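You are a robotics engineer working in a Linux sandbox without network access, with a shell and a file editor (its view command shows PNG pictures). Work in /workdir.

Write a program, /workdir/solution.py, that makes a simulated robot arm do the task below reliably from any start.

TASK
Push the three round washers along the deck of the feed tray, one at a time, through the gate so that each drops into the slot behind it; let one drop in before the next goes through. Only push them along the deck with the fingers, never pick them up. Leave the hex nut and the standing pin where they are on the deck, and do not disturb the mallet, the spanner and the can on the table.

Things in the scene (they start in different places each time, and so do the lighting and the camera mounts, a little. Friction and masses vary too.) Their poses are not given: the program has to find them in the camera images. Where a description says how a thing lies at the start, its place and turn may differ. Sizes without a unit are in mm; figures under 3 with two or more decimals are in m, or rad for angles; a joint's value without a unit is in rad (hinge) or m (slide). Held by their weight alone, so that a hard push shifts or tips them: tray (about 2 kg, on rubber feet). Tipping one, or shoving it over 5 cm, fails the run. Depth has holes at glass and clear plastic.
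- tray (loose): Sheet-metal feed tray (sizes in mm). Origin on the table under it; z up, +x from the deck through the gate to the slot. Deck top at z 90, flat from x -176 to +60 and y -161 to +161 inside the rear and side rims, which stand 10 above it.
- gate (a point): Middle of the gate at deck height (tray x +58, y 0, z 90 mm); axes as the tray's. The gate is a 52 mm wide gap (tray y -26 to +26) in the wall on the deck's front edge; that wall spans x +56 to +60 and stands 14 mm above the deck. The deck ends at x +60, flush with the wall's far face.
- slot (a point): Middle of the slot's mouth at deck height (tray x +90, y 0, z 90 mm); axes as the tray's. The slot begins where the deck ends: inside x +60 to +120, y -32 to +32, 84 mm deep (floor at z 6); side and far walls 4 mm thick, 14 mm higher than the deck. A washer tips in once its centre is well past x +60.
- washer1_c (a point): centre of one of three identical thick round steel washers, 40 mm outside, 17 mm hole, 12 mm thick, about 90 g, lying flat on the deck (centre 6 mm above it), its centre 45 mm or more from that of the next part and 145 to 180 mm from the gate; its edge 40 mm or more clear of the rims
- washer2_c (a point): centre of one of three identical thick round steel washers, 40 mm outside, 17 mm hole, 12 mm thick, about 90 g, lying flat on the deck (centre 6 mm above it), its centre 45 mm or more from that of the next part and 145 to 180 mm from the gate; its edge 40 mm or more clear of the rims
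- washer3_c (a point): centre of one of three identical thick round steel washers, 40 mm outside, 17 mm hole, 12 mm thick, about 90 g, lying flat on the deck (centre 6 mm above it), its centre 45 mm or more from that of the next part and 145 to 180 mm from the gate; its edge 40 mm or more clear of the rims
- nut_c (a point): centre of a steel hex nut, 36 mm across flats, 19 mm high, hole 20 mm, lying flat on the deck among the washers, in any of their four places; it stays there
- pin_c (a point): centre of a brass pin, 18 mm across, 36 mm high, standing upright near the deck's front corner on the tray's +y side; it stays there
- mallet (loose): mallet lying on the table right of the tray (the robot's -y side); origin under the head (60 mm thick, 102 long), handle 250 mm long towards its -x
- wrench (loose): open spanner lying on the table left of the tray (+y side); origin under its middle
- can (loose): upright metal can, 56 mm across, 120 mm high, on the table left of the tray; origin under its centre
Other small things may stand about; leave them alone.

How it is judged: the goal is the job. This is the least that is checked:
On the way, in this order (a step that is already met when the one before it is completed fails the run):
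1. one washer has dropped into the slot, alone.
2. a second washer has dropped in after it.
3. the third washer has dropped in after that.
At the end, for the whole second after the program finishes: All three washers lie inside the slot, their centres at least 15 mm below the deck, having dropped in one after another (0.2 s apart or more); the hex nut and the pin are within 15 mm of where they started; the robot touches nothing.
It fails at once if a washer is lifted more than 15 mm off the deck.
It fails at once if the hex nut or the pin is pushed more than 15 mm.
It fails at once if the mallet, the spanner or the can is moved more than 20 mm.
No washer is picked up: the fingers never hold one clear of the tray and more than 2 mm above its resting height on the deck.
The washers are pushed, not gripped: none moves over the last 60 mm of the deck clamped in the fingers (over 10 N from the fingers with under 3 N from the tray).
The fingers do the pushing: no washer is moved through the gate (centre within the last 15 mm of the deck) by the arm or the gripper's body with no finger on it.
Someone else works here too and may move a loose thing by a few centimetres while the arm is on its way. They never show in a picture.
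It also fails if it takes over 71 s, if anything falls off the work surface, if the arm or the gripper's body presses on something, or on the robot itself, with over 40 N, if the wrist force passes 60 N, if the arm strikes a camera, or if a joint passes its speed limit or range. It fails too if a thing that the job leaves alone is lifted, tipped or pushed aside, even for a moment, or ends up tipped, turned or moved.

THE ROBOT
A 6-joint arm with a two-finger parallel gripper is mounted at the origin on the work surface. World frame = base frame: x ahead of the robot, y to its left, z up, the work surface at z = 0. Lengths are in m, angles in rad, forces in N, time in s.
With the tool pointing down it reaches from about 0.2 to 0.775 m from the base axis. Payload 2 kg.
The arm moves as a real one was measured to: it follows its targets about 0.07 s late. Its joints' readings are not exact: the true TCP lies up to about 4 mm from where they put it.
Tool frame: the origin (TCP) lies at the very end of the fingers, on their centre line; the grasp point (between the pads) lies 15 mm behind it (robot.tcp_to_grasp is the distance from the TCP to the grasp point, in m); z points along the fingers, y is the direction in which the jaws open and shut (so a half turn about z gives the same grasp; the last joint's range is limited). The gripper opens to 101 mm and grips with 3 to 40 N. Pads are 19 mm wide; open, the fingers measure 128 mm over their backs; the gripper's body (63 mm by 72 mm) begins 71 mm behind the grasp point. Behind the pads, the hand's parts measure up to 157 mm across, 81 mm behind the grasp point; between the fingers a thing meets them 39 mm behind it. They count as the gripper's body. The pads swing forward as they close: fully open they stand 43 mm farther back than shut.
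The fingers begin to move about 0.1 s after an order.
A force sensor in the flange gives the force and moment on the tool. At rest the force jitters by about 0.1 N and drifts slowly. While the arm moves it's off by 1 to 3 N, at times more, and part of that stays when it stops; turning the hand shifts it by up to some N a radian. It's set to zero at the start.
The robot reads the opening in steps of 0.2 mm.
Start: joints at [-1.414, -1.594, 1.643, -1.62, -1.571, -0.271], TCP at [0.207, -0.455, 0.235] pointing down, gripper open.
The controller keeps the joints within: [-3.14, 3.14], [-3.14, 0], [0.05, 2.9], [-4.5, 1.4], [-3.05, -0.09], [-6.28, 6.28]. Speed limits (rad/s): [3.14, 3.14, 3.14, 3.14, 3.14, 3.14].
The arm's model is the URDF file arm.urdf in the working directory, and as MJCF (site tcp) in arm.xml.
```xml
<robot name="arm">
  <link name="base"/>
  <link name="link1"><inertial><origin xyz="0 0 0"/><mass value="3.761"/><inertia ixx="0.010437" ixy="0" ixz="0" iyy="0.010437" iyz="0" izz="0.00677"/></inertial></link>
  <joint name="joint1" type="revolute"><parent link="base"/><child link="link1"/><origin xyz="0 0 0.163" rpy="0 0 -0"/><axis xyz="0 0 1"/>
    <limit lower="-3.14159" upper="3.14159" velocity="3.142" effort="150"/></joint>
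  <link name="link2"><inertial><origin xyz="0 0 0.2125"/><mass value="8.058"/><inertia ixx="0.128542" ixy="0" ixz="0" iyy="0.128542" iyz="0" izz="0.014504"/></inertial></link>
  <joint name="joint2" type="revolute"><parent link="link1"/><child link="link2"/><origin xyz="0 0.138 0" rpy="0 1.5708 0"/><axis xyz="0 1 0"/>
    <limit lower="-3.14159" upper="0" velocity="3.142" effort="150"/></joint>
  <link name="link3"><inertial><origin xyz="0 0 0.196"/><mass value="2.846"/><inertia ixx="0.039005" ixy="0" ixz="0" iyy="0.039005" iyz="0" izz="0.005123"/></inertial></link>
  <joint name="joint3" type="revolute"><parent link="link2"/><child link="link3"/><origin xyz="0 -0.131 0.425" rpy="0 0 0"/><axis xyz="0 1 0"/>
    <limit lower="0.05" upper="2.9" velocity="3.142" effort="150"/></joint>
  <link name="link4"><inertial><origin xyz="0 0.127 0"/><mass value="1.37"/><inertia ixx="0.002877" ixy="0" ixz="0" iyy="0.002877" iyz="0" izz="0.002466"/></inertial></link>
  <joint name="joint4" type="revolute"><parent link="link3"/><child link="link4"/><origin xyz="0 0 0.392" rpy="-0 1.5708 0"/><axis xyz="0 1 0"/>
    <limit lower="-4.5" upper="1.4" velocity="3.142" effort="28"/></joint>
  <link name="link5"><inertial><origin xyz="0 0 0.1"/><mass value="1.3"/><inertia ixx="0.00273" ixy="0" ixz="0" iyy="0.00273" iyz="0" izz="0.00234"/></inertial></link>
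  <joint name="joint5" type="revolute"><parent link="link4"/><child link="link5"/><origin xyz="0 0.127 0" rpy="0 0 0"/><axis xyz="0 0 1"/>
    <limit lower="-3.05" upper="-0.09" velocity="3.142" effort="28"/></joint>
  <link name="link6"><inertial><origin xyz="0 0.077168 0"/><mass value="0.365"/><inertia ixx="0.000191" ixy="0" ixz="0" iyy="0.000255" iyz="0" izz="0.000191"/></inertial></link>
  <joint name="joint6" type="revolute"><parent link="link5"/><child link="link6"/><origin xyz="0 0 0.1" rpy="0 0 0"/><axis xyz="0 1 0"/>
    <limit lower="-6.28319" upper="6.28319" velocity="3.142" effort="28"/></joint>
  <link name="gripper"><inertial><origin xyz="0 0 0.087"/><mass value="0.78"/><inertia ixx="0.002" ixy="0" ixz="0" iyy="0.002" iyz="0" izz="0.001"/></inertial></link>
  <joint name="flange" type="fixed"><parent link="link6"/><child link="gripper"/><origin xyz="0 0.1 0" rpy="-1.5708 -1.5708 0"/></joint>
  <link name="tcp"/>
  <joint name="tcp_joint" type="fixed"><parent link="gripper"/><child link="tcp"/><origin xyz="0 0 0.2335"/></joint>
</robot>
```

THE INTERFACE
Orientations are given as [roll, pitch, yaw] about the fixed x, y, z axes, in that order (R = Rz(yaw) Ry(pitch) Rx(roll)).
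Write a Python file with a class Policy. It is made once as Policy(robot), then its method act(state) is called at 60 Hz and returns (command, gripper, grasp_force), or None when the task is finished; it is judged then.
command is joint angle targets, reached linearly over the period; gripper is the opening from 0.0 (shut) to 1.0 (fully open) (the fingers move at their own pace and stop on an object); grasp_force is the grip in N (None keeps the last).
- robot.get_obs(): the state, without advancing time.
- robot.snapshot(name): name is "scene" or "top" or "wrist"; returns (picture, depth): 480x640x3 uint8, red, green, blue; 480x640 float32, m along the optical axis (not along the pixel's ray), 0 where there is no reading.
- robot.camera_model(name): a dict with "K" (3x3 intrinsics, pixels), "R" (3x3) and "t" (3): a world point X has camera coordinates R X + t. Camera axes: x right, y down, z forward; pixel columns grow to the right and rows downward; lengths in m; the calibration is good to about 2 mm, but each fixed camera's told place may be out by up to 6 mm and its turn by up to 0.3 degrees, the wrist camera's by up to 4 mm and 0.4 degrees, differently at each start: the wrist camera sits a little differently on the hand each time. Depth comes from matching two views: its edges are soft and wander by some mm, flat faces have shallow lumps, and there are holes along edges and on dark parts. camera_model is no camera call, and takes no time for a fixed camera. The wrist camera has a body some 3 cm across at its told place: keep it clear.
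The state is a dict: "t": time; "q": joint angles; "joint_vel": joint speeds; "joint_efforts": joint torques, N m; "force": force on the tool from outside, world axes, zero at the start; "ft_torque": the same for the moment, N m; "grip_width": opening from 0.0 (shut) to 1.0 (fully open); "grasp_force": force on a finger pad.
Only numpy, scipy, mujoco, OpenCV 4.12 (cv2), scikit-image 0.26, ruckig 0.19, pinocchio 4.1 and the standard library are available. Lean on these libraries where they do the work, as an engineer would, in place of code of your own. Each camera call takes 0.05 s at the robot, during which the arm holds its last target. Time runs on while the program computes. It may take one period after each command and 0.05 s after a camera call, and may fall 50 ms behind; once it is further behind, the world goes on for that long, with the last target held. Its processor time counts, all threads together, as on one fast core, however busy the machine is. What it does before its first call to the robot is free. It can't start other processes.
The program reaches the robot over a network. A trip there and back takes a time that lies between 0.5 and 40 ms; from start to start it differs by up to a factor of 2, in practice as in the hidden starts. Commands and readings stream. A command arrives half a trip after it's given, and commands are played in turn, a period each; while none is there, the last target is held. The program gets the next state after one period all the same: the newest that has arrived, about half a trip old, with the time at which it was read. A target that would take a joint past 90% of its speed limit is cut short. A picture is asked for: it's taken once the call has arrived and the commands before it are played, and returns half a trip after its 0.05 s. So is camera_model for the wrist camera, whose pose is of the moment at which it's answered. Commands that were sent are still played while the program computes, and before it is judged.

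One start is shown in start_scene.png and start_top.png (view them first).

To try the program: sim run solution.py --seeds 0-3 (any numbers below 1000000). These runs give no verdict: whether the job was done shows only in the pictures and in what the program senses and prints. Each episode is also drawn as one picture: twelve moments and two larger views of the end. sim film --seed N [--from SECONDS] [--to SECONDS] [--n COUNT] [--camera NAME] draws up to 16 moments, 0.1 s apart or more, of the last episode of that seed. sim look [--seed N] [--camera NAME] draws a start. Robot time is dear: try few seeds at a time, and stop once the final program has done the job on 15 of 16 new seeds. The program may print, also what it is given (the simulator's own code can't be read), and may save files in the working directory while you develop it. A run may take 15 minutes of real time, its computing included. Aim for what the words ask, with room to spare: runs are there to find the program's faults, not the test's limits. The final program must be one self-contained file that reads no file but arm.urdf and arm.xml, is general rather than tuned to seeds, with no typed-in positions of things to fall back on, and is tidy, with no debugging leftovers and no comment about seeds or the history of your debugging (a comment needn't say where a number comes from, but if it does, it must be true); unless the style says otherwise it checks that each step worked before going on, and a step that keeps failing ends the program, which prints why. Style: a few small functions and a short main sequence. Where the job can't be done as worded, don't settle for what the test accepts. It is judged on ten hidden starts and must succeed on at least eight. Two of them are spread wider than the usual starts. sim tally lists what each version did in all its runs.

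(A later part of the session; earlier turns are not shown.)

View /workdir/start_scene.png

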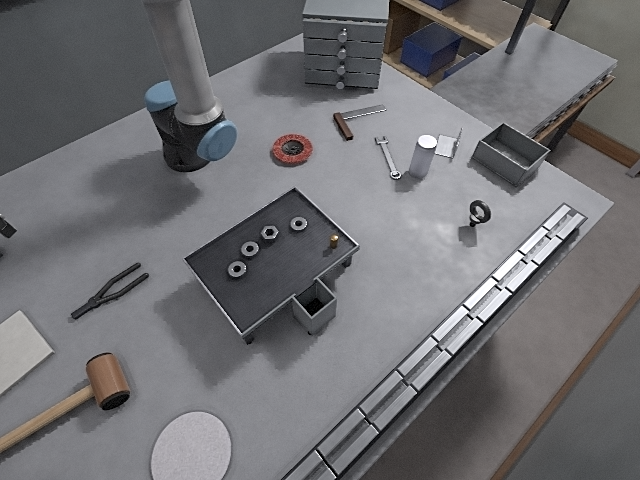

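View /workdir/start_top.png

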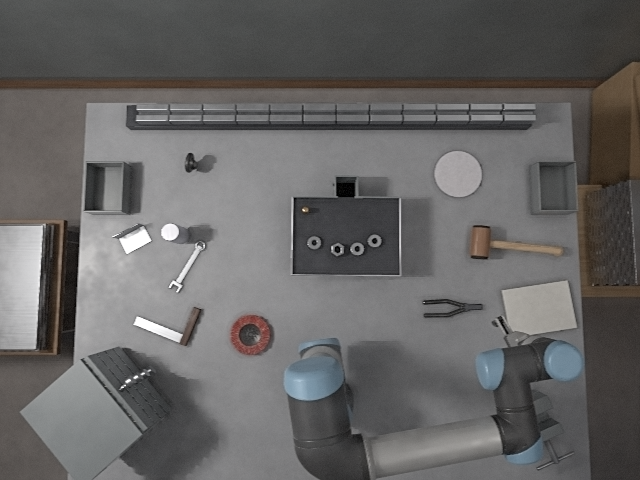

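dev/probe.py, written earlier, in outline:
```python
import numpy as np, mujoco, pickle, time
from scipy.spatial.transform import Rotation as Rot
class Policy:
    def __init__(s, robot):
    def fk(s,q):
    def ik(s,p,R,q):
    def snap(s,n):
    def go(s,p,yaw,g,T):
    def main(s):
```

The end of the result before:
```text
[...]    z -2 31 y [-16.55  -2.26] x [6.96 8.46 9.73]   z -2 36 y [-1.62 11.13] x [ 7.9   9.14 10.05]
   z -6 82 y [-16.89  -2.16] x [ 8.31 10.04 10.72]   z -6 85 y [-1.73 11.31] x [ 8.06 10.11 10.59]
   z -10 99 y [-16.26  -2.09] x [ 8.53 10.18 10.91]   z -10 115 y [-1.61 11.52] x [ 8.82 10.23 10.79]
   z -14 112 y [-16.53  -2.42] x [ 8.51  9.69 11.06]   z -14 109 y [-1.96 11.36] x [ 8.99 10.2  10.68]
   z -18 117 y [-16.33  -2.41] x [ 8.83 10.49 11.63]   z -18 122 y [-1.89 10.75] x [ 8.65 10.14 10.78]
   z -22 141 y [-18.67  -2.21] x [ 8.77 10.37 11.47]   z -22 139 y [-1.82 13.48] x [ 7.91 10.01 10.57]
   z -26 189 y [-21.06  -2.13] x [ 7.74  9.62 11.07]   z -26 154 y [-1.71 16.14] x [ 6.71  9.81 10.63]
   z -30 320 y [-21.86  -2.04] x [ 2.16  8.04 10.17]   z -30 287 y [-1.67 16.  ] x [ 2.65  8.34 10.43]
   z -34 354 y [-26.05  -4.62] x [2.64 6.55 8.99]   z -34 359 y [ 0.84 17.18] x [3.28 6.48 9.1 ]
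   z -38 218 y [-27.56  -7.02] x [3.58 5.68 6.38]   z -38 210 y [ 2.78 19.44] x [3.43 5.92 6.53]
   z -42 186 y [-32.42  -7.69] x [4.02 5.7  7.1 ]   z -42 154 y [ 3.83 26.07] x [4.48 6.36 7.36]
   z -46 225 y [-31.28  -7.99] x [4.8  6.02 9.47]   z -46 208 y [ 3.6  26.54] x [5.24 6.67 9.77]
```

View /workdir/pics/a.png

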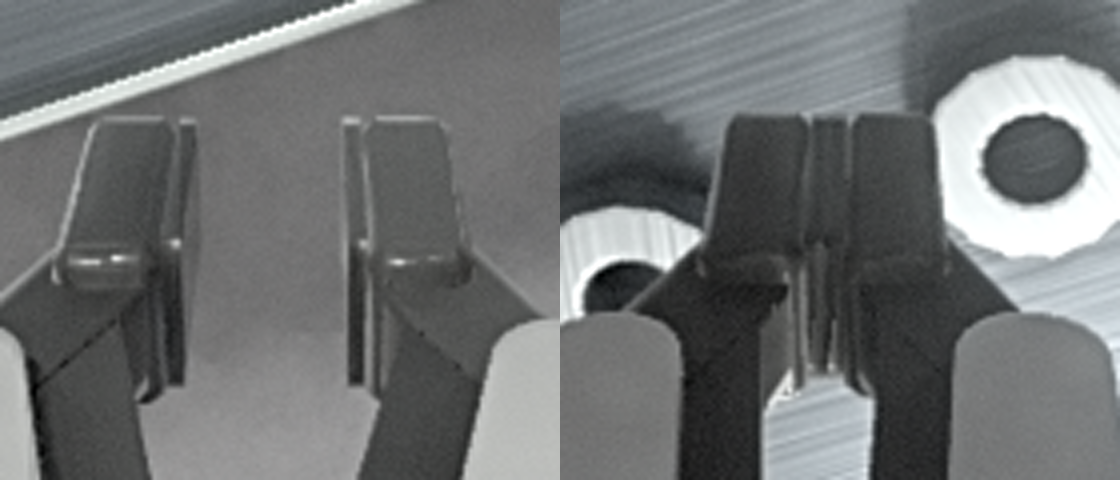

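```bash
cd /workdir; cat > dev/v3.py <<'E'
import pickle,glob,numpy as np,cv2,sys
sys.path.insert(0,'dev')
np.set_printoptions(precision=1,suppress=True,linewidth=200)
L=pickle.load(open(glob.glob('data/probe*')[0],'rb'))
W=[l for l in L if l['n']=='wrist'][1:]
for l in W[1:4]:
    for cols in (slice(268,281),slice(334,348)):
        d=l['d'][248:272,cols]
        print('fing',((d>0)&(d<.215)).mean(1)); print('back',(d>.215).mean(1)); print('rgb ',l['c'][248:272,cols].mean((1,2)).astype(int)); print('d   ',(np.nanmedian(np.where(d>0,d,np.nan),1)*1e3))
    print()
from probe import *
P=Policy(None)
for z in(.25,.3,.33):
  for x in np.arange(.6,.82,.02):
    R=Rot.from_euler('xyz',[np.pi,0,0]).as_matrix(); q=P.ik(np.array([x,0,z]),R,np.array([-.3,-1.3,1.2,-1.4,-1.57,-.3])); print(z,round(x,2),round(q[2],2),round(np.linalg.norm(P.fk(q)[0]-[x,0,z]),3),end=' | ')
  print()
E
python3 dev/v3.py 2>/dev/null
```

```text
fing [0.  0.  0.  0.  0.  0.  0.  0.  0.  0.  0.  0.4 0.9 1.  1.  1.  1.  1.  1.  1.  1.  0.9 1.  1. ]
back [1.  1.  1.  1.  1.  0.9 0.9 0.8 0.5 0.4 0.4 0.2 0.  0.  0.  0.  0.  0.  0.  0.  0.  0.  0.  0. ]
rgb  [157 188 216 217 192 163 136 108  98 100 105 140 112  87  85  85  84  84  83  83  81  80  80  79]
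d    [327.2 327.2 327.9 330.6 342.3 364.8 404.6 422.7 405.2 339.9 263.3 208.9 194.6 189.6 187.6 186.7 185.4 184.8 184.1 183.2 182.9 182.5 181.  180.4]
fing [0.  0.  0.  0.  0.  0.  0.  0.  0.  0.  0.  0.  0.  0.6 0.9 0.9 1.  1.  1.  0.9 1.  1.  1.  1. ]
back [1.  1.  1.  1.  1.  1.  1.  1.  0.6 0.1 0.  0.  0.3 0.  0.  0.  0.  0.  0.  0.  0.  0.  0.  0. ]
rgb  [110 112 113 113 115 115 115 114 113 111 116 160 120  96  95  97  97  96  97  96  95  95  94  94]
d    [436.9 436.9 437.4 438.  439.2 439.  439.3 434.  415.3 390.1   nan   nan 216.1 198.3 191.9 188.7 186.9 186.3 185.2 183.9 183.3 182.2 180.9 180.5]

fing [0.  0.  0.  0.  0.  0.  0.  0.  0.  0.  0.  0.5 0.9 1.  1.  1.  1.  1.  1.  1.  1.  1.  1.  1. ]
back [0.6 0.5 0.6 0.8 0.7 0.9 1.  0.9 0.3 0.  0.  0.3 0.  0.  0.  0.  0.  0.  0.  0.  0.  0.  0.  0. ]
rgb  [189 162 137 112 104 105 107 105 103 104 107 135 106  83  83  84  85  86  86  88  86  86  87  85]
d    [284.2 314.7 342.6 356.4 368.9 370.1 371.1 367.6 358.7   nan   nan 201.2 193.2 188.9 187.2 186.7 185.9 184.6 184.5 183.5 182.8 181.7 181.5 180.4]
fing [0.  0.  0.  0.  0.  0.  0.  0.  0.  0.  0.  0.  0.4 0.9 0.9 1.  1.  1.  1.  1.  1.  1.  1.  0.9]
back [0.9 1.  1.  1.  1.  1.  1.  1.  0.3 0.  0.  0.3 0.1 0.  0.  0.  0.  0.  0.  0.  0.  0.  0.  0. ]
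rgb  [109 110 111 111 112 112 113 113 113 111 116 151 112  90  89  92  93  92  92  91  92  92  92  92]
d    [369.2 370.3 370.5 371.5 371.7 372.3 371.2 365.5 349.2   nan   nan 231.5 210.9 194.4 190.1 187.8 186.7 186.  185.  184.6 183.2 182.7 181.7 180.6]

fing [0.  0.  0.  0.  0.  0.  0.  0.  0.  0.  0.  0.7 0.9 1.  1.  1.  1.  1.  1.  1.  1.  0.9 1.  1. ]
back [1.  1.  1.  1.  1.  1.  1.  0.8 0.2 0.  0.  0.  0.  0.  0.  0.  0.  0.  0.  0.  0.  0.  0.  0. ]
rgb  [187 203 204 204 205 207 210 216 197 157 133 117  74  52  51  54  54  54  53  53  52  52  50  50]
d    [322.4 323.  323.3 323.9 323.8 324.8 322.8 312.6 297.2   nan   nan 191.2 189.5 188.  186.5 186.3 185.4 184.7 184.4 183.5 183.3 182.4 181.6 180.6]
fing [0.  0.  0.  0.  0.  0.  0.  0.  0.  0.  0.  0.  0.1 0.9 1.  1.  1.  1.  1.  1.  1.  1.  1.  1. ]
back [1.  1.  0.9 0.9 1.  0.9 1.  1.  1.  0.5 0.  0.1 0.  0.  0.  0.  0.  0.  0.  0.  0.  0.  0.  0. ]
rgb  [227 220 213 213 206 188 169 150 141 147 156 112  80  70  71  72  71  71  70  69  68  66  66  66]
d    [321.9 322.4 322.9 324.2 326.1 329.2 332.3 334.1 327.2 292.5   nan 233.4 201.3 193.3 189.9 187.7 187.1 186.  185.  184.2 183.1 182.2 181.5 180. ]

0.25 0.6 1.34 0.0 | 0.25 0.62 1.27 0.0 | 0.25 0.64 1.21 0.0 | 0.25 0.66 1.13 0.0 | 0.25 0.68 1.06 0.0 | 0.25 0.7 0.97 0.0 | 0.25 0.72 0.88 0.0 | 0.25 0.74 0.78 0.0 | 0.25 0.76 0.66 0.0 | 0.25 0.78 0.52 0.0 | 0.25 0.8 0.31 0.0 | 
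0.3 0.6 1.2 0.0 | 0.3 0.62 1.13 0.0 | 0.3 0.64 1.06 0.0 | 0.3 0.66 0.98 0.0 | 0.3 0.68 0.9 0.0 | 0.3 0.7 0.8 0.0 | 0.3 0.72 0.69 0.0 | 0.3 0.74 0.57 0.0 | 0.3 0.76 0.4 0.0 | 0.3 0.78 -0.01 0.0 | 0.3 0.8 -0.0 0.017 | 
0.33 0.6 1.1 0.0 | 0.33 0.62 1.03 0.0 | 0.33 0.64 0.95 0.0 | 0.33 0.66 0.87 0.0 | 0.33 0.68 0.78 0.0 | 0.33 0.7 0.67 0.0 | 0.33 0.72 0.54 0.0 | 0.33 0.74 0.37 0.0 | 0.33 0.76 0.27 0.009 | 0.33 0.78 -0.0 0.018 |
```

```bash
cd /workdir; cat > solution.py <<'E'
"""Push three washers through the gate of a feed tray, one at a time.

The slightly open jaws make a two-point pusher that keeps a washer centred ahead of the hand.
The wrist camera, calibrated on the fingertips, finds the parts and checks every step.
A hand pose is (x, y, z, yaw) with the tool pointing down; a tray pose is (x, y, yaw).
Lengths are in m, angles in rad.
"""
from collections import namedtuple

import cv2
import mujoco
import numpy as np
from scipy.optimize import least_squares
from scipy.spatial import cKDTree
from scipy.spatial.transform import Rotation

RATE = 60
LAST_START = 58.0       # s; a washer begun later could not be finished in time
MAX_FAILURES = 4

# Tray, in its own frame
DECK_Z = 0.090
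REAR_X, EDGE_X, SIDE_Y = -0.176, 0.060, 0.161
SLOT_END_X, SLOT_Y, GATE_Y = 0.120, 0.032, 0.026
WALL_R = 0.002          # half a wall's thickness
STAGE_X = 0.015         # a washer is lined up with the gate here
DROP_X = 0.071          # and pushed to here, which leaves the fingers short of the wall

# Parts
WASHER_R, WASHER_H, WASHER_HOLE = 0.020, 0.012, 0.0085
NUT_R, NUT_H, NUT_HOLE = 0.021, 0.019, 0.010
PIN_H = 0.036
NUT_KEEP_OUT, PIN_KEEP_OUT = NUT_R + 0.002, 0.030

# Hand
FULL_OPENING, GAP, GRIP_FORCE = 0.101, 0.018, 20
FINGER_X, FINGER_Y = 0.0095, GAP / 2 + 0.0135      # half sizes of the pusher's footprint
LEAD = FINGER_X + np.sqrt(WASHER_R ** 2 - (GAP / 2) ** 2)   # TCP to a pushed washer's centre
STANDOFF = 0.005        # the fingers land this far behind a washer
PUSH_HEIGHT, HOVER_HEIGHT, SURVEY_HEIGHT = 0.005, 0.045, 0.205   # fingertips over the deck
SURVEY_X = -0.015       # tray x of the TCP from which the camera sees the whole tray
FORCE_LIMIT = 12.0

Camera = namedtuple("Camera", "K R centre")
View = namedtuple("View", "camera points valid")
Layout = namedtuple("Layout", "tray deck washers nuts pins")    # parts in world x, y


class StepFailed(Exception):
    """A step's check did not pass."""


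# ---------------------------------------------------------------- geometry

def turn(yaw):
    c, s = np.cos(yaw), np.sin(yaw)
    return np.array([[c, -s], [s, c]])


def to_world(tray, xy):
    return np.asarray(xy) @ turn(tray[2]).T + tray[:2]


def to_tray(tray, xy):
    return (np.asarray(xy) - tray[:2]) @ turn(tray[2])


def direction(yaw):
    return np.stack([np.cos(yaw), np.sin(yaw)], axis=-1)


def tool_rotation(yaw):
    return Rotation.from_euler("xyz", [np.pi, 0, yaw]).as_matrix()


def wall_lines(step):
    """Points along the centre lines of the tray's rims and walls."""
    rear, front, end = REAR_X - WALL_R, EDGE_X - WALL_R, SLOT_END_X + WALL_R
    side, slot = SIDE_Y + WALL_R, SLOT_Y + WALL_R
    lines = [((rear, 0), (rear, side)), ((rear, side), (front, side)),
             ((front, side), (front, GATE_Y + WALL_R)),
             ((front, slot), (end, slot)), ((end, slot), (end, 0))]
    half = np.vstack([np.linspace(a, b, int(np.hypot(*np.subtract(a, b)) / step) + 2)
                      for a, b in lines])
    return np.vstack([half, half * [1, -1]])


WALL_TREE = cKDTree(wall_lines(0.0005))
WALL_POINTS = wall_lines(0.008)


# ---------------------------------------------------------------- perception

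def take_view(robot, name, shift=(0, 0, 0)):
    """World points for each pixel of a camera whose told place is corrected by shift."""
    depth = robot.snapshot(name)[1]
    model = robot.camera_model(name)
    K, R, t = (np.asarray(model[key], float) for key in "KRt")
    centre = -R.T @ t + shift
    rows, cols = np.indices(depth.shape, dtype=np.float32)
    rays = cv2.transform(cv2.merge([cols, rows]), R.T @ np.linalg.inv(K))
    points = rays * depth[..., None] + centre.astype(np.float32)
    return View(Camera(K, R, centre), points, depth > 0)


def wrist_camera_error(view, tcp, rotation):
    """Tool-frame shift that puts the fingers, as seen at the pushing gap, where they are."""
    local = (view.points - tcp) @ rotation
    finger = view.valid & (np.abs(local - [FINGER_X, 0, -0.012]) < [0.012, 0.035, 0.024]).all(-1)
    face = local[finger & (np.abs(local[..., 2] + 0.015) < 0.008)]
    if len(face) < 200:
        raise StepFailed("the wrist camera does not show the fingers")
    middle = np.percentile(face[:, 1], [5, 95]).mean()
    dy = -np.mean([np.median(face[face[:, 1] > middle, 1]), np.median(face[face[:, 1] < middle, 1])])
    dx = FINGER_X - np.median(face[:, 0])
    # The ray past the fingertips' front edge must meet their face at z = 0.
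    width = finger.sum(1)
    first = np.argmax(width > 0)
    row = first + 7 - width[first:first + 8].sum() / np.median(width[first + 6:first + 12])
    K, R, centre = view.camera
    ray = rotation.T @ R.T @ np.linalg.solve(K, [np.nonzero(finger)[1].mean(), row, 1])
    origin = rotation.T @ (centre - tcp)
    dz = -(origin[2] + ray[2] * (FINGER_X - dx - origin[0]) / ray[0])
    error = np.array([dx, dy, dz])
    if np.abs(error).max() > 0.009:
        raise StepFailed("the fingers are not where the wrist camera should see them")
    return error


def outline_poses(view):
    """The two tray poses, half a turn apart, that fit the tray-sized patch at deck height."""
    cell, reach = 0.005, 1.0
    points = view.points[view.valid & (np.abs(view.points[..., 2] - DECK_Z - 0.008) < 0.022), :2]
    cells = ((points[(np.abs(points) < reach).all(1)] + reach) / cell).astype(int)
    grid = np.zeros((int(2 * reach / cell) + 1,) * 2, np.uint8)
    grid[cells[:, 1], cells[:, 0]] = 1
    grid = cv2.morphologyEx(grid, cv2.MORPH_CLOSE, np.ones((3, 3)))
    grid = cv2.morphologyEx(grid, cv2.MORPH_OPEN, cv2.getStructuringElement(cv2.MORPH_ELLIPSE, (7, 7)))
    size = np.array([EDGE_X - REAR_X, 2 * SIDE_Y])
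    boxes = [cv2.minAreaRect(c)
             for c in cv2.findContours(grid, cv2.RETR_EXTERNAL, cv2.CHAIN_APPROX_SIMPLE)[0]]
    misfit = [np.abs(np.sort(box[1]) * cell - size).max() for box in boxes]
    if min(misfit, default=np.inf) > 0.06:
        raise StepFailed("no tray in view")
    centre, sides, degrees = boxes[np.argmin(misfit)]
    centre = (np.array(centre) + 0.5) * cell - reach
    yaw = np.radians(degrees) + (np.pi / 2 if sides[0] > sides[1] else 0)
    yaws = (np.array([yaw, yaw + np.pi]) + np.pi) % (2 * np.pi) - np.pi
    return [np.r_[centre - direction(a) * (REAR_X + EDGE_X) / 2, a] for a in yaws]


def locate_tray(view):
    """Rough tray pose; its front is the side on which the slot's walls stand."""
    raised = view.points[view.valid & (np.abs(view.points[..., 2] - DECK_Z) < 0.04), :2]

    def slot_points(tray):
        offset = np.abs(to_tray(tray, raised) - [SLOT_END_X - 0.02, 0])
        return (offset < [0.028, SLOT_Y + 0.012]).all(1).sum()

    return max(outline_poses(view), key=slot_points)


def deck_level(view, tray):
    points = view.points[::4, ::4][view.valid[::4, ::4]]
    x, y = to_tray(tray, points[:, :2]).T
    on_deck = (x > REAR_X) & (x < EDGE_X) & (np.abs(y) < SIDE_Y) & (np.abs(points[:, 2] - DECK_Z) < 0.012)
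    if on_deck.sum() < 500:
        raise StepFailed("the deck is not in view")
    return float(np.median(points[on_deck, 2]))


def fit_walls(view, tray, deck):
    """Refine a tray pose on the tops of the rims and walls that are in view."""
    tops = view.points[view.valid & (np.abs(view.points[..., 2] - deck - 0.012) < 0.006), :2]
    tops = tops[::len(tops) // 3000 + 1].astype(float)
    for band in (0.015, 0.006):
        near = tops[WALL_TREE.query(to_tray(tray, tops), distance_upper_bound=band)[0] < band]
        if len(near) < 100:
            raise StepFailed("the tray's rims are not where they were")
        guess = tray
        tray = least_squares(
            lambda pose: np.r_[WALL_TREE.query(to_tray(pose, near))[0], pose - guess],
            guess, loss="soft_l1", f_scale=0.003, diff_step=None, x_scale=[1, 1, 6], max_nfev=8).x
    return tray


def height_map(view, tray, deck, level):
    """Heights over the deck on a 1 mm grid, true to plan for faces at the given level.

    Returns the map and the tray x, y of its first cell; columns run along x, rows along y.
    """
    K, R, centre = view.camera
    corner = np.array([REAR_X, -SIDE_Y])
    plane = np.zeros((3, 3))
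    plane[:2, :2] = turn(tray[2]) * 0.001
    plane[:, 2] = np.r_[to_world(tray, corner), deck + level] - centre
    heights = np.where(view.valid, view.points[..., 2] - deck, -1).astype(np.float32)
    size = (round((EDGE_X + 0.02 - REAR_X) * 1000), round(2 * SIDE_Y * 1000))
    return cv2.warpPerspective(cv2.medianBlur(heights, 3), K @ R @ plane, size, borderValue=-1,
                               flags=cv2.INTER_NEAREST | cv2.WARP_INVERSE_MAP), corner


def find_parts(view, tray, deck, height, hole, radius):
    """World x, y of the round or ring-shaped top faces of the given size."""
    heights, corner = height_map(view, tray, deck, height)
    top = (np.abs(heights - height) < 0.0035).astype(np.float32)
    r = np.hypot(*np.mgrid[-25:26, -25:26]) * 0.001
    face = (r >= hole) & (r <= radius)
    around = (r < hole) | ((r > radius) & (r < radius + 0.004))
    score = cv2.filter2D(top, -1, face / face.sum() - 0.5 * around / around.sum(),
                         borderType=cv2.BORDER_CONSTANT)
    score = cv2.GaussianBlur(score, (0, 0), 1.0)
    found = []
    while score.max() > 0.55:
        col, row = cv2.minMaxLoc(score)[3]
        rows, cols = np.nonzero(score > score[row, col] - 0.05)
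        peak = np.hypot(rows - row, cols - col) < 6
        found.append(corner + 0.001 * np.array([cols[peak].mean(), rows[peak].mean()]))
        cv2.circle(score, (col, row), 28, 0, -1)
    return to_world(tray, np.reshape(found, (-1, 2)))


def read_layout(view, tray):
    deck = deck_level(view, tray)
    tray = fit_walls(view, tray, deck)
    return Layout(tray, deck,
                  find_parts(view, tray, deck, WASHER_H, WASHER_HOLE, WASHER_R),
                  find_parts(view, tray, deck, NUT_H, NUT_HOLE, NUT_R - 0.002),
                  find_parts(view, tray, deck, PIN_H, 0, 0.008))


def nearest(parts, place):
    """Distance to the part nearest to a place, and that part."""
    distances = np.linalg.norm(parts - place, axis=1)
    return (distances.min(), parts[distances.argmin()]) if len(parts) else (np.inf, None)


def gate_is_clear(view, layout):
    """True if nothing stands above the deck in the gate or in the slot's mouth."""
    points = view.points[::2, ::2][view.valid[::2, ::2]]
    x, y = to_tray(layout.tray, points[:, :2]).T
    height = points[:, 2] - layout.deck
    mouth = (x > EDGE_X + 0.003) & (x < SLOT_END_X - 0.010) & (np.abs(y) < GATE_Y - 0.006)
    return (mouth & (np.abs(height - 0.010) < 0.015)).sum() < 60


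# ---------------------------------------------------------------- planning

def curves_to_gate(start):
    """Candidate paths from a washer to the staging point, in the tray frame: centres, headings."""
    end = np.array([max(STAGE_X, start[0] + 0.005), 0])
    length = np.linalg.norm(end - start)
    bearing = np.arctan2(*(end - start)[::-1])
    u = np.linspace(0, 1, 41)[:, None]
    for swerve in np.radians(np.arange(-72, 73, 6)):
        for handle in (0.25, 0.5):
            a = start + direction(bearing + swerve) * handle * length
            b = end - [0.3 * length, 0]
            centres = (1 - u) ** 3 * start + 3 * u * (1 - u) * ((1 - u) * a + u * b) + u ** 3 * end
            tangent = (1 - u) ** 2 * (a - start) + 2 * u * (1 - u) * (b - a) + u ** 2 * (end - b)
            yield centres, np.unwrap(np.arctan2(tangent[:, 1], tangent[:, 0]))


def clearances(centres, headings, discs, radii):
    """Least gap to any disc along a path, for the fingers (landing included) and the washer."""
    offsets = discs[None] - centres[:, None]
    c, s = np.cos(headings)[:, None], np.sin(headings)[:, None]
    along = offsets[..., 0] * c + offsets[..., 1] * s
    across = offsets[..., 1] * c - offsets[..., 0] * s
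    slack = np.zeros_like(c)
    slack[0] = STANDOFF / 2
    fingers = np.hypot(np.maximum(np.abs(along + LEAD + slack) - FINGER_X - slack, 0),
                       np.maximum(np.abs(across) - FINGER_Y, 0))
    return (fingers - radii).min(), (np.hypot(along, across) - WASHER_R - radii).min()


def plan_push(layout):
    """The washer and path with room on all sides and the least turning, in the world frame."""
    washers = to_tray(layout.tray, layout.washers)
    best_cost, best = np.inf, None
    for i, start in enumerate(washers):
        groups = [(np.delete(washers, i, 0), WASHER_R), (WALL_POINTS, WALL_R),
                  (to_tray(layout.tray, layout.nuts), NUT_KEEP_OUT),
                  (to_tray(layout.tray, layout.pins), PIN_KEEP_OUT)]
        discs = np.vstack([places for places, _ in groups])
        radii = np.concatenate([np.full(len(places), radius) for places, radius in groups])
        for centres, headings in curves_to_gate(start):
            gaps = np.array(clearances(centres[::2], headings[::2], discs, radii))
            cost = np.sum((np.maximum(0.010 - gaps, 0) / 0.004) ** 2) + np.abs(np.diff(headings)).sum()
            if gaps[0] > 0.001 and gaps[1] > -0.001 and cost < best_cost:
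                best_cost, best = cost, (centres, headings)
    if best is None:
        raise StepFailed("no washer has a free path to the gate")
    return to_world(layout.tray, best[0]), best[1] + layout.tray[2]


def hand_poses(centres, headings, z, lead=LEAD):
    """Hand poses that hold a washer at the given centres."""
    centres, headings = np.atleast_2d(centres), np.atleast_1d(headings)
    return np.c_[centres - lead * direction(headings), np.full(len(centres), z), headings]


# ---------------------------------------------------------------- motion

class Arm:
    """Cartesian moves, as generators of joint and gripper commands."""

    def __init__(self, robot):
        self.robot = robot
        self.model = mujoco.MjModel.from_xml_path("arm.xml")
        self.data = mujoco.MjData(self.model)
        self.state = robot.get_obs()
        self.q = np.array(self.state["q"], float)
        self.pose = self.measured_pose()
        self.opening = FULL_OPENING
        self.camera_error = np.zeros(3)

    def forward(self, q):
        self.data.qpos[:] = q
        mujoco.mj_kinematics(self.model, self.data)
        site = self.data.site("tcp")
        return site.xpos.copy(), site.xmat.reshape(3, 3).copy()

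    def measured_pose(self):
        position, rotation = self.forward(self.state["q"])
        return np.r_[position, np.arctan2(rotation[1, 0], rotation[0, 0])]

    def inverse(self, pose):
        q, goal, jacobian = self.q.copy(), tool_rotation(pose[3]), np.zeros((6, 6))
        for _ in range(10):
            position, rotation = self.forward(q)
            error = np.r_[pose[:3] - position, Rotation.from_matrix(goal @ rotation.T).as_rotvec()]
            if np.abs(error).max() < 1e-5 and q[2] > 0.2:
                return q
            mujoco.mj_comPos(self.model, self.data)
            mujoco.mj_jacSite(self.model, self.data, jacobian[:3], jacobian[3:], self.model.site("tcp").id)
            q += np.linalg.solve(jacobian, error)
        raise StepFailed("a pose is out of reach")

    def command(self):
        return self.q, self.opening / FULL_OPENING, GRIP_FORCE

    def wait(self, seconds):
        for _ in range(round(seconds * RATE)):
            yield self.command()

    def move(self, poses, speed, guarded=False):
        """Follow a line of poses smoothly at a mean speed; if guarded, stop on a collision."""
        poses = np.vstack([self.pose, poses])
        steps = np.linalg.norm(np.diff(poses, axis=0) * [1, 1, 1, min(0.25, speed)], axis=1)
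        travel = np.r_[0, np.cumsum(steps + 1e-9)]
        seconds = max(travel[-1] / speed, np.sqrt(travel[-1] / 0.25), 0.2)
        rest_force = np.array(self.state["force"])
        for u in np.linspace(0, 1, int(seconds * RATE) + 1)[1:]:
            s = travel[-1] * (u - np.sin(2 * np.pi * u) / (2 * np.pi))
            pose = np.array([np.interp(s, travel, column) for column in poses.T])
            self.q, self.pose = self.inverse(pose), pose
            yield self.command()
            if guarded and np.linalg.norm(self.state["force"] - rest_force) > FORCE_LIMIT:
                self.q, self.pose = np.array(self.state["q"], float), self.measured_pose()
                raise StepFailed("the fingers ran into something")

    def look(self):
        """Let the arm and the fingers come to rest, then take a wrist view."""
        yield from self.wait(0.2)
        for _ in range(2 * RATE):
            jaws_off = abs(self.state["grip_width"] * FULL_OPENING - self.opening)
            if np.abs(self.state["joint_vel"]).max() < 0.01 and jaws_off < 0.001:
                break
            yield self.command()
        return take_view(self.robot, "wrist", tool_rotation(self.pose[3]) @ self.camera_error)


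# ---------------------------------------------------------------- steps

def calibrate_camera(arm):
    arm.opening = GAP
    errors = []
    for _ in range(3):
        view = yield from arm.look()
        errors.append(wrist_camera_error(view, *arm.forward(arm.state["q"])))
    arm.camera_error = np.median(errors, axis=0)


def survey(arm, tray):
    """Look at the whole tray from above, following it if it has been moved."""
    arm.opening = FULL_OPENING
    for _ in range(3):
        place = to_world(tray, [SURVEY_X, 0])
        place *= min(1, 0.74 / np.linalg.norm(place))
        yield from arm.move([*place, DECK_Z + SURVEY_HEIGHT, tray[2]], 0.25)
        view = yield from arm.look()
        seen = max(outline_poses(view), key=lambda pose: np.cos(pose[2] - tray[2]))
        moved, tray = np.linalg.norm(seen[:2] - tray[:2]), seen
        if moved < 0.02:
            layout = read_layout(view, tray)
            if len(layout.nuts) != 1 or len(layout.pins) != 1:
                raise StepFailed("the nut or the pin was not found")
            if not gate_is_clear(view, layout):
                raise StepFailed("something is stuck in the slot's mouth")
            return layout
    raise StepFailed("the tray is not where it was last seen")


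def land_behind_washer(arm, layout, centres, headings):
    """Lower the fingers behind the washer; returns the path and deck level as seen from close by."""
    arm.opening = GAP
    hover = hand_poses(centres[0], headings[0], layout.deck + HOVER_HEIGHT, LEAD + STANDOFF)
    yield from arm.move(hover, 0.2)
    close = read_layout((yield from arm.look()), layout.tray)
    miss, washer = nearest(close.washers, centres[0])
    shifts = ([miss, np.linalg.norm(close.tray[:2] - layout.tray[:2])]
              + [nearest(layout.washers, part)[0] for part in close.washers]
              + [nearest(layout.nuts, part)[0] for part in close.nuts])
    if max(shifts) > 0.006:
        raise StepFailed("things on the tray have been moved")
    centres = centres + (washer - centres[0]) * np.linspace(1, 0, len(centres))[:, None]
    landing = [hand_poses(washer, headings[0], close.deck + height, LEAD + STANDOFF)[0]
               for height in (NUT_H + 0.008, PUSH_HEIGHT)]
    yield from arm.move(landing[0], 0.08, guarded=True)
    yield from arm.move(landing[1], 0.025, guarded=True)
    return centres, close.deck


def check_washer_at_fingers(arm, tray):
    """Returns the layout in view and the centre of the washer just ahead of the fingers."""
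    layout = read_layout((yield from arm.look()), tray)
    miss, washer = nearest(layout.washers, arm.pose[:2] + LEAD * direction(arm.pose[3]))
    if miss > STANDOFF + 0.004:
        raise StepFailed("the washer is not in front of the fingers")
    return layout, washer


def push_through_gate(arm, tray):
    """Line the washer up with the gate as seen from close by, and push it over the edge."""
    layout, washer = yield from check_washer_at_fingers(arm, tray)
    x, y = to_tray(layout.tray, washer)
    if abs(y) > 0.007:
        raise StepFailed("the washer is not in line with the gate")
    lane = to_world(layout.tray, [[min(x + 0.020, EDGE_X), 0], [DROP_X, 0]])
    yield from arm.move(hand_poses(lane, [layout.tray[2]] * 2, layout.deck + PUSH_HEIGHT), 0.035, guarded=True)
    yield from arm.wait(0.3)
    if not gate_is_clear((yield from arm.look()), layout):
        raise StepFailed("the washer did not drop")


def withdraw(arm):
    """Back off a little and raise the fingers, if they are near the deck."""
    height = DECK_Z + HOVER_HEIGHT + 0.015
    if arm.pose[2] < height:
        back = arm.pose[:2] - 0.002 * direction(arm.pose[3])
        yield from arm.move([[*back, arm.pose[2] + 0.003, arm.pose[3]], [*back, height, arm.pose[3]]], 0.1)


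def feed_washers(arm):
    """The main sequence."""
    yield from calibrate_camera(arm)
    tray = locate_tray(take_view(arm.robot, "scene"))
    unconfirmed, dropped, failures = 0, 0, 0
    while True:
        try:
            layout = yield from survey(arm, tray)
            tray = layout.tray
            if len(layout.washers) != 3 - dropped:
                if not 0 < 3 - dropped - len(layout.washers) <= unconfirmed:
                    raise StepFailed(f"{len(layout.washers)} washers on the deck, {3 - dropped} expected")
                dropped += 1
            unconfirmed = 0
            if dropped == 3:
                print("Done: all three washers have dropped into the slot.")
                return
            if arm.state["t"] > LAST_START:
                print(f"Stopped: out of time with {dropped} washers in the slot.")
                return
            centres, headings = plan_push(layout)
            centres, deck = yield from land_behind_washer(arm, layout, centres, headings)
            yield from check_washer_at_fingers(arm, tray)
            yield from arm.move(hand_poses(centres, headings, deck + PUSH_HEIGHT), 0.06, guarded=True)
            unconfirmed = 1
            yield from push_through_gate(arm, tray)
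        except StepFailed as reason:
            failures += 1
            print(f"At {arm.state['t']:.1f} s: {reason}.")
        yield from withdraw(arm)
        if failures > MAX_FAILURES:
            raise StepFailed(f"{failures} steps failed, with {dropped} washers in the slot")


class Policy:
    def __init__(self, robot):
        self.arm = Arm(robot)
        self.commands = feed_washers(self.arm)

    def act(self, state):
        self.arm.state = state
        try:
            return next(self.commands, None)
        except StepFailed as reason:
            print(f"Stopped: {reason}.")
            return None
E
cat > dev/hook.py <<'E'

# ---- dev hooks
import pickle,time as _time
np.set_printoptions(precision=1,suppress=True,linewidth=170)
_LOG=[];_A=[None];_ID=int(_time.time()*10)%10000000
class _R:
    def __init__(s,r): s.r=r
    def get_obs(s): return s.r.get_obs()
    def snapshot(s,n): s.last=s.r.snapshot(n); return s.last
    def camera_model(s,n):
        m=s.r.camera_model(n); a=_A[0]; _LOG.append(dict(n=n,c=s.last[0],d=s.last[1],m=m,t=a.state['t'],pose=a.pose,err=a.camera_error,fk=a.forward(a.state['q']))); return m
_rl=read_layout
def read_layout(v,t):
    l=_rl(v,t); a=_A[0]; _LOG[-1]['prior']=t;_LOG[-1]['tray']=l.tray
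    w=nearest(l.washers,a.pose[:2])[1]
    print(f"{a.state['t']:.1f} tray",l.tray*[1e3,1e3,57.3],f'deck {l.deck*1e3:.1f} W',*(to_tray(l.tray,l.washers)*1e3),'N',*(to_tray(l.tray,l.nuts)*1e3),'P',*(to_tray(l.tray,l.pins)*1e3), ('rel %s'%(to_tray(a.pose[[0,1,3]],w)*1e3)) if w is not None and a.pose[2]<.12 else '')
    return l
_wc=wrist_camera_error
def wrist_camera_error(*a):
    e=_wc(*a); print('cam err',e*1e3); return e
_mv=Arm.move
def _move(s,poses,speed,guarded=False):
    f0=np.array(s.state['force']);pk=0
    for c in _mv(s,poses,speed,guarded):
        yield c; pk=max(pk,np.linalg.norm(s.state['force']-f0))
    if guarded and pk>4: print('   peak force %.1f speed %s'%(pk,speed))
Arm.move=_move
if TOUCH:
    _lb=land_behind_washer;_done=[]
    def land_behind_washer(arm,*a):
        c,deck=yield from _lb(arm,*a)
        if not _done:
            _done.append(1); p0=arm.pose.copy(); yield from arm.wait(.4); f0=arm.state['force'][2]
            for i in range(200):
                arm.pose=arm.pose-[0,0,.004/60,0]; arm.q=arm.inverse(arm.pose); yield arm.command()
                if arm.state['force'][2]-f0>3: break
            print('TOUCH clearance %.1f'%((p0[2]-arm.measured_pose()[2])*1e3)); yield from arm.move(p0,.02)
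        return c,deck
_P=Policy
class Policy(_P):
    def __init__(s,r): super().__init__(_R(r)); _A[0]=s.arm
    def act(s,st):
        c=super().act(st)
        if c is None: pickle.dump(_LOG,open('data/run%d.pkl'%_ID,'wb')); print('log',_ID)
        return c
E
cat > dev/mk.sh <<'E'
(cat solution.py; echo "TOUCH=$1"; cat dev/hook.py) > dev/dbg.py
E
cat > dev/off.py <<'E'
import sys,pickle,glob,time; sys.path.insert(0,'.')
from solution import *
np.set_printoptions(precision=1,suppress=True,linewidth=170)
class F:
    def __init__(s,l): s.l=l
    def snapshot(s,n): return s.l['c'],s.l['d']
    def camera_model(s,n): return s.l['m']
if __name__=='__main__':
  L=pickle.load(open(glob.glob('data/probe*')[0],'rb'))
  tray=locate_tray(take_view(F(L[1]),'')); print(tray*[1e3,1e3,57.3])
  for l in [l for l in L if l['n']=='wrist'][2:5]:
    t=time.time(); v=take_view(F(l),''); t1=time.time(); e=wrist_camera_error(v,*l['fk']); print(e*1e3)
    v=take_view(F(l),'',l['fk'][1]@e); t2=time.time()
    y=read_layout(v,tray); t3=time.time(); print(y.tray*[1e3,1e3,57.3],y.deck,y.washers*1e3,y.nuts*1e3,y.pins*1e3); c,h=plan_push(y); print(c[0],h[0],t1-t,t3-t2,time.time()-t3)
E
python3 dev/off.py
```

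```text
[591.5  41.   20.4]
[-0.3  2.   4. ]
[593.2  36.1  19.9] 0.0866532176733017 [[507.  -36.7]
 [478.8  33.1]
 [548.9 -75.8]] [[485.1  91.1]] [[560.4 166.4]]
[0.5 0. ] -0.042011422453333724 0.08168482780456543 0.17286181449890137 0.048745155334472656
[-0.3  2.3  4. ]
[593.5  35.5  20. ] 0.08677077293395996 [[507.2 -37.3]
 [478.7  32.5]] [[485.3  89.7]] []
[0.5 0. ] -0.04124441855005828 0.010618448257446289 0.1719679832458496 0.030611753463745117
[-0.3  2.2  3.5]
[593.5  35.1  20.1] 0.08713473379611969 [[478.   32.3]] [[483.9  90.6]] [[560.6 165.9]]
[0.5 0. ] -0.043572485222496904 0.01029062271118164 0.2678530216217041 0.03207111358642578
```

```bash
cd /workdir; sh dev/mk.sh 1; sim run dev/dbg.py --seeds 0-1
```

```text
seed 0: ran (35.91 s, 1.14 s of it while the program computed)
  peaks (forces smoothed over 0.04 s; joint_speed as a share of its limit): {'wrist_N': 8.66, 'joint_speed': 0.54}
  printed:
    cam err [-0.5 -1.7  5.1]
    cam err [-0.4 -1.9  5.7]
    cam err [-0.3 -1.9  4.8]
    3.7 tray [ 538.2 -150.8  -22.6] deck 89.0 W [-69.9  90.4] [-98.6  26.6] [-102.9  -25.5] N [-71.1 -82.6] P [ 19.7 126. ] 
    5.1 tray [ 538.4 -154.5  -22.9] deck 88.0 W [-72.9  90.9] [-105.5  -24.5] [-101.    27.8] N [-73.1 -81.1] P 
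    TOUCH clearance 2.6
    8.0 tray [ 538.6 -155.1  -22.8] deck 88.1 W [-73.1  90.9] [-101.5   27.5] [-105.9  -24.1] N [-73.7 -81. ] P rel [32.5 -0.8]
    10.4 tray [ 538.7 -152.3  -22.8] deck 88.6 W [-70.  90.] [14.3  0.9] N [-70.  -82.3] P [ -7.5 -14.7] rel [27.8 -0.4]
    14.4 tray [ 537.9 -150.8  -22.8] deck 88.9 W [-70.2  91. ] [-102.4  -25.2] N [-70.8 -82.8] P [ 21.  126.3] 
    15.9 tray [ 540.2 -152.3  -22.7] deck 88.0 W [-73.1  87.9] [-106.   -27.5] N [-74.  -84.3] P 
    17.4 tray [ 540.4 -152.6  -22.7] deck 87.9 W [-73.   87.3] [-105.9  -27.9] N [-74.  -84.3] P [-126.9  -50.5] [-136.9  -20.4] rel [32.6 -0.8]
    19.9 tray [ 538.7 -152.3  -22.8] deck 88.7 W [-69.7  89.9] [14.  2.] N [-69.9 -82.1] P rel [27.6  0.9]
    23.9 tray [ 537.9 -150.6  -22.8] deck 88.9 W [-70.  91.] N [-70.4 -82.6] P [ 19.7 127. ] 
    25.8 tray [ 538.  -153.6  -21.9] deck 88.2 W [-71.  92.] N P [ 18.2 127.2] 
    27.3 tray [ 537.3 -153.8  -22.1] deck 88.2 W [-70.9  91.9] N P [ 18. 127.] [-70.3 123.5] rel [32.7 -0.2]
       peak force 7.6 speed 0.06
    30.4 tray [ 538.7 -152.4  -22.8] deck 88.6 W [14.  1.] N [-70.  -82.3] P [-8.4 17.6] rel [27.8 -0.3]
    34.4 tray [ 537.9 -150.6  -22.7] deck 88.8 W N [-71.  -82.2] P [ 20.2 126.2] 
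    Done: all three washers have dropped into the slot.
    log 2158383
seed 1: ran (37.82 s, 1.18 s of it while the program computed)
  peaks (forces smoothed over 0.04 s; joint_speed as a share of its limit): {'wrist_N': 9.94, 'joint_speed': 0.54}
  printed:
    cam err [-0.3  2.1  3.5]
    cam err [-0.3  2.1  3.6]
    cam err [-0.3  2.2  4.1]
    4.8 tray [591.   37.3  19.9] deck 87.2 W [-104.  -40.] [-78.2 -91.2] [-106.3   36.5] N [-81.1  88.1] P [ 16.  133.7] 
    6.4 tray [593.3  35.3  19.8] deck 87.5 W [-105.   -38.5] [-79.9 -89.9] [-108.2   36.5] N [-82.9  88.1] P 
    TOUCH clearance 2.0
    9.1 tray [593.4  35.3  20. ] deck 87.7 W [-105.1  -38.1] [-108.5   36.8] [-80.6 -89.1] N [-82.7  88. ] P [-126.5   62.3] rel [32.1 -0.1]
    11.8 tray [592.8  36.9  20. ] deck 88.4 W [-78. -90.] [13.9  0.9] N [-81.1  87.9] P [ -8.3 -15.7] rel [27.8 -0.1]
    15.9 tray [591.5  37.   19.9] deck 87.2 W [-104.  -39.] [-79.  -90.8] N [-81.   88.7] P [ 16.5 134. ] 
    17.5 tray [593.8  36.7  20.1] deck 87.6 W [-104.9  -39.1] [-80.1 -90.3] N [-82.1  87.9] P 
    19.0 tray [594.2  36.7  20. ] deck 87.8 W [-80.  -90.7] [-105.1  -39.9] N P [-135.9  -34.9] rel [32.1 -0.8]
    21.7 tray [592.9  37.   19.9] deck 88.4 W [-78.  -90.5] [14.  0.] N [-81.1  87.9] P [-7.7 16.6] [ -7.5 -16.7] rel [27.6 -0.5]
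    25.7 tray [591.2  37.2  20.1] deck 87.1 W [-78.8 -91. ] N [-81.5  89. ] P [ 17.  133.3] 
    27.5 tray [594.4  37.   19.6] deck 87.9 W [-79.1 -91.1] N P 
    29.1 tray [594.5  37.   19.6] deck 88.2 W [-79.  -91.3] N P [-107.3 -104.5] rel [32.3 -0.2]
       peak force 4.1 speed 0.06
    32.2 tray [592.9  37.   20. ] deck 88.3 W [13.9  0.9] N [-81.1  87.9] P [-8.5 16.7] [ -7.9 -15.7] rel [27.8  0.1]
    36.2 tray [591.4  37.1  20. ] deck 87.1 W N [-81.1  88.1] P [ 16.7 134. ] 
    Done: all three washers have dropped into the slot.
    log 2158375
seed 0 drawn, picture: /workdir/pics/film_3_0.png
seed 1 drawn, picture: /workdir/pics/film_3_1.png
2 run
```

View /workdir/pics/film_3_0.png

```bash
cd /workdir; cat > dev/show.py <<'E'
import sys; sys.path.insert(0,'dev')
from off import *
L=pickle.load(open('data/run%s.pkl'%sys.argv[1],'rb')); ims=[]
for i in map(int,sys.argv[2:]):
    l=L[i]; v=take_view(F(l),'',tool_rotation(l['pose'][3])@l['err']); c=l['c'][...,::-1].copy()
    im=cv2.applyColorMap(np.clip((v.points[...,2]-.08)/.04*255,0,255).astype('u1'),cv2.COLORMAP_TURBO); im[~v.valid]=255
    if 'tray' in l:
        W=to_world(l['tray'],wall_lines(.004)); dk=deck_level(v,l['tray']); z=dk+np.where(wall_lines(.004)[:,0]>.057,.014,.01)
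        X=(np.c_[W,z]-v.camera.centre)@v.camera.R.T@v.camera.K.T
        for u in X[:,:2]/X[:,2:]: cv2.circle(c,tuple(np.round(u).astype(int).tolist()),1,(0,0,255),-1)
    ims.append(np.hstack([c,im]))
cv2.imwrite('pics/a.png',np.vstack(ims))
E
python3 dev/show.py 2158383 4 7 8
```

View /workdir/pics/a.png

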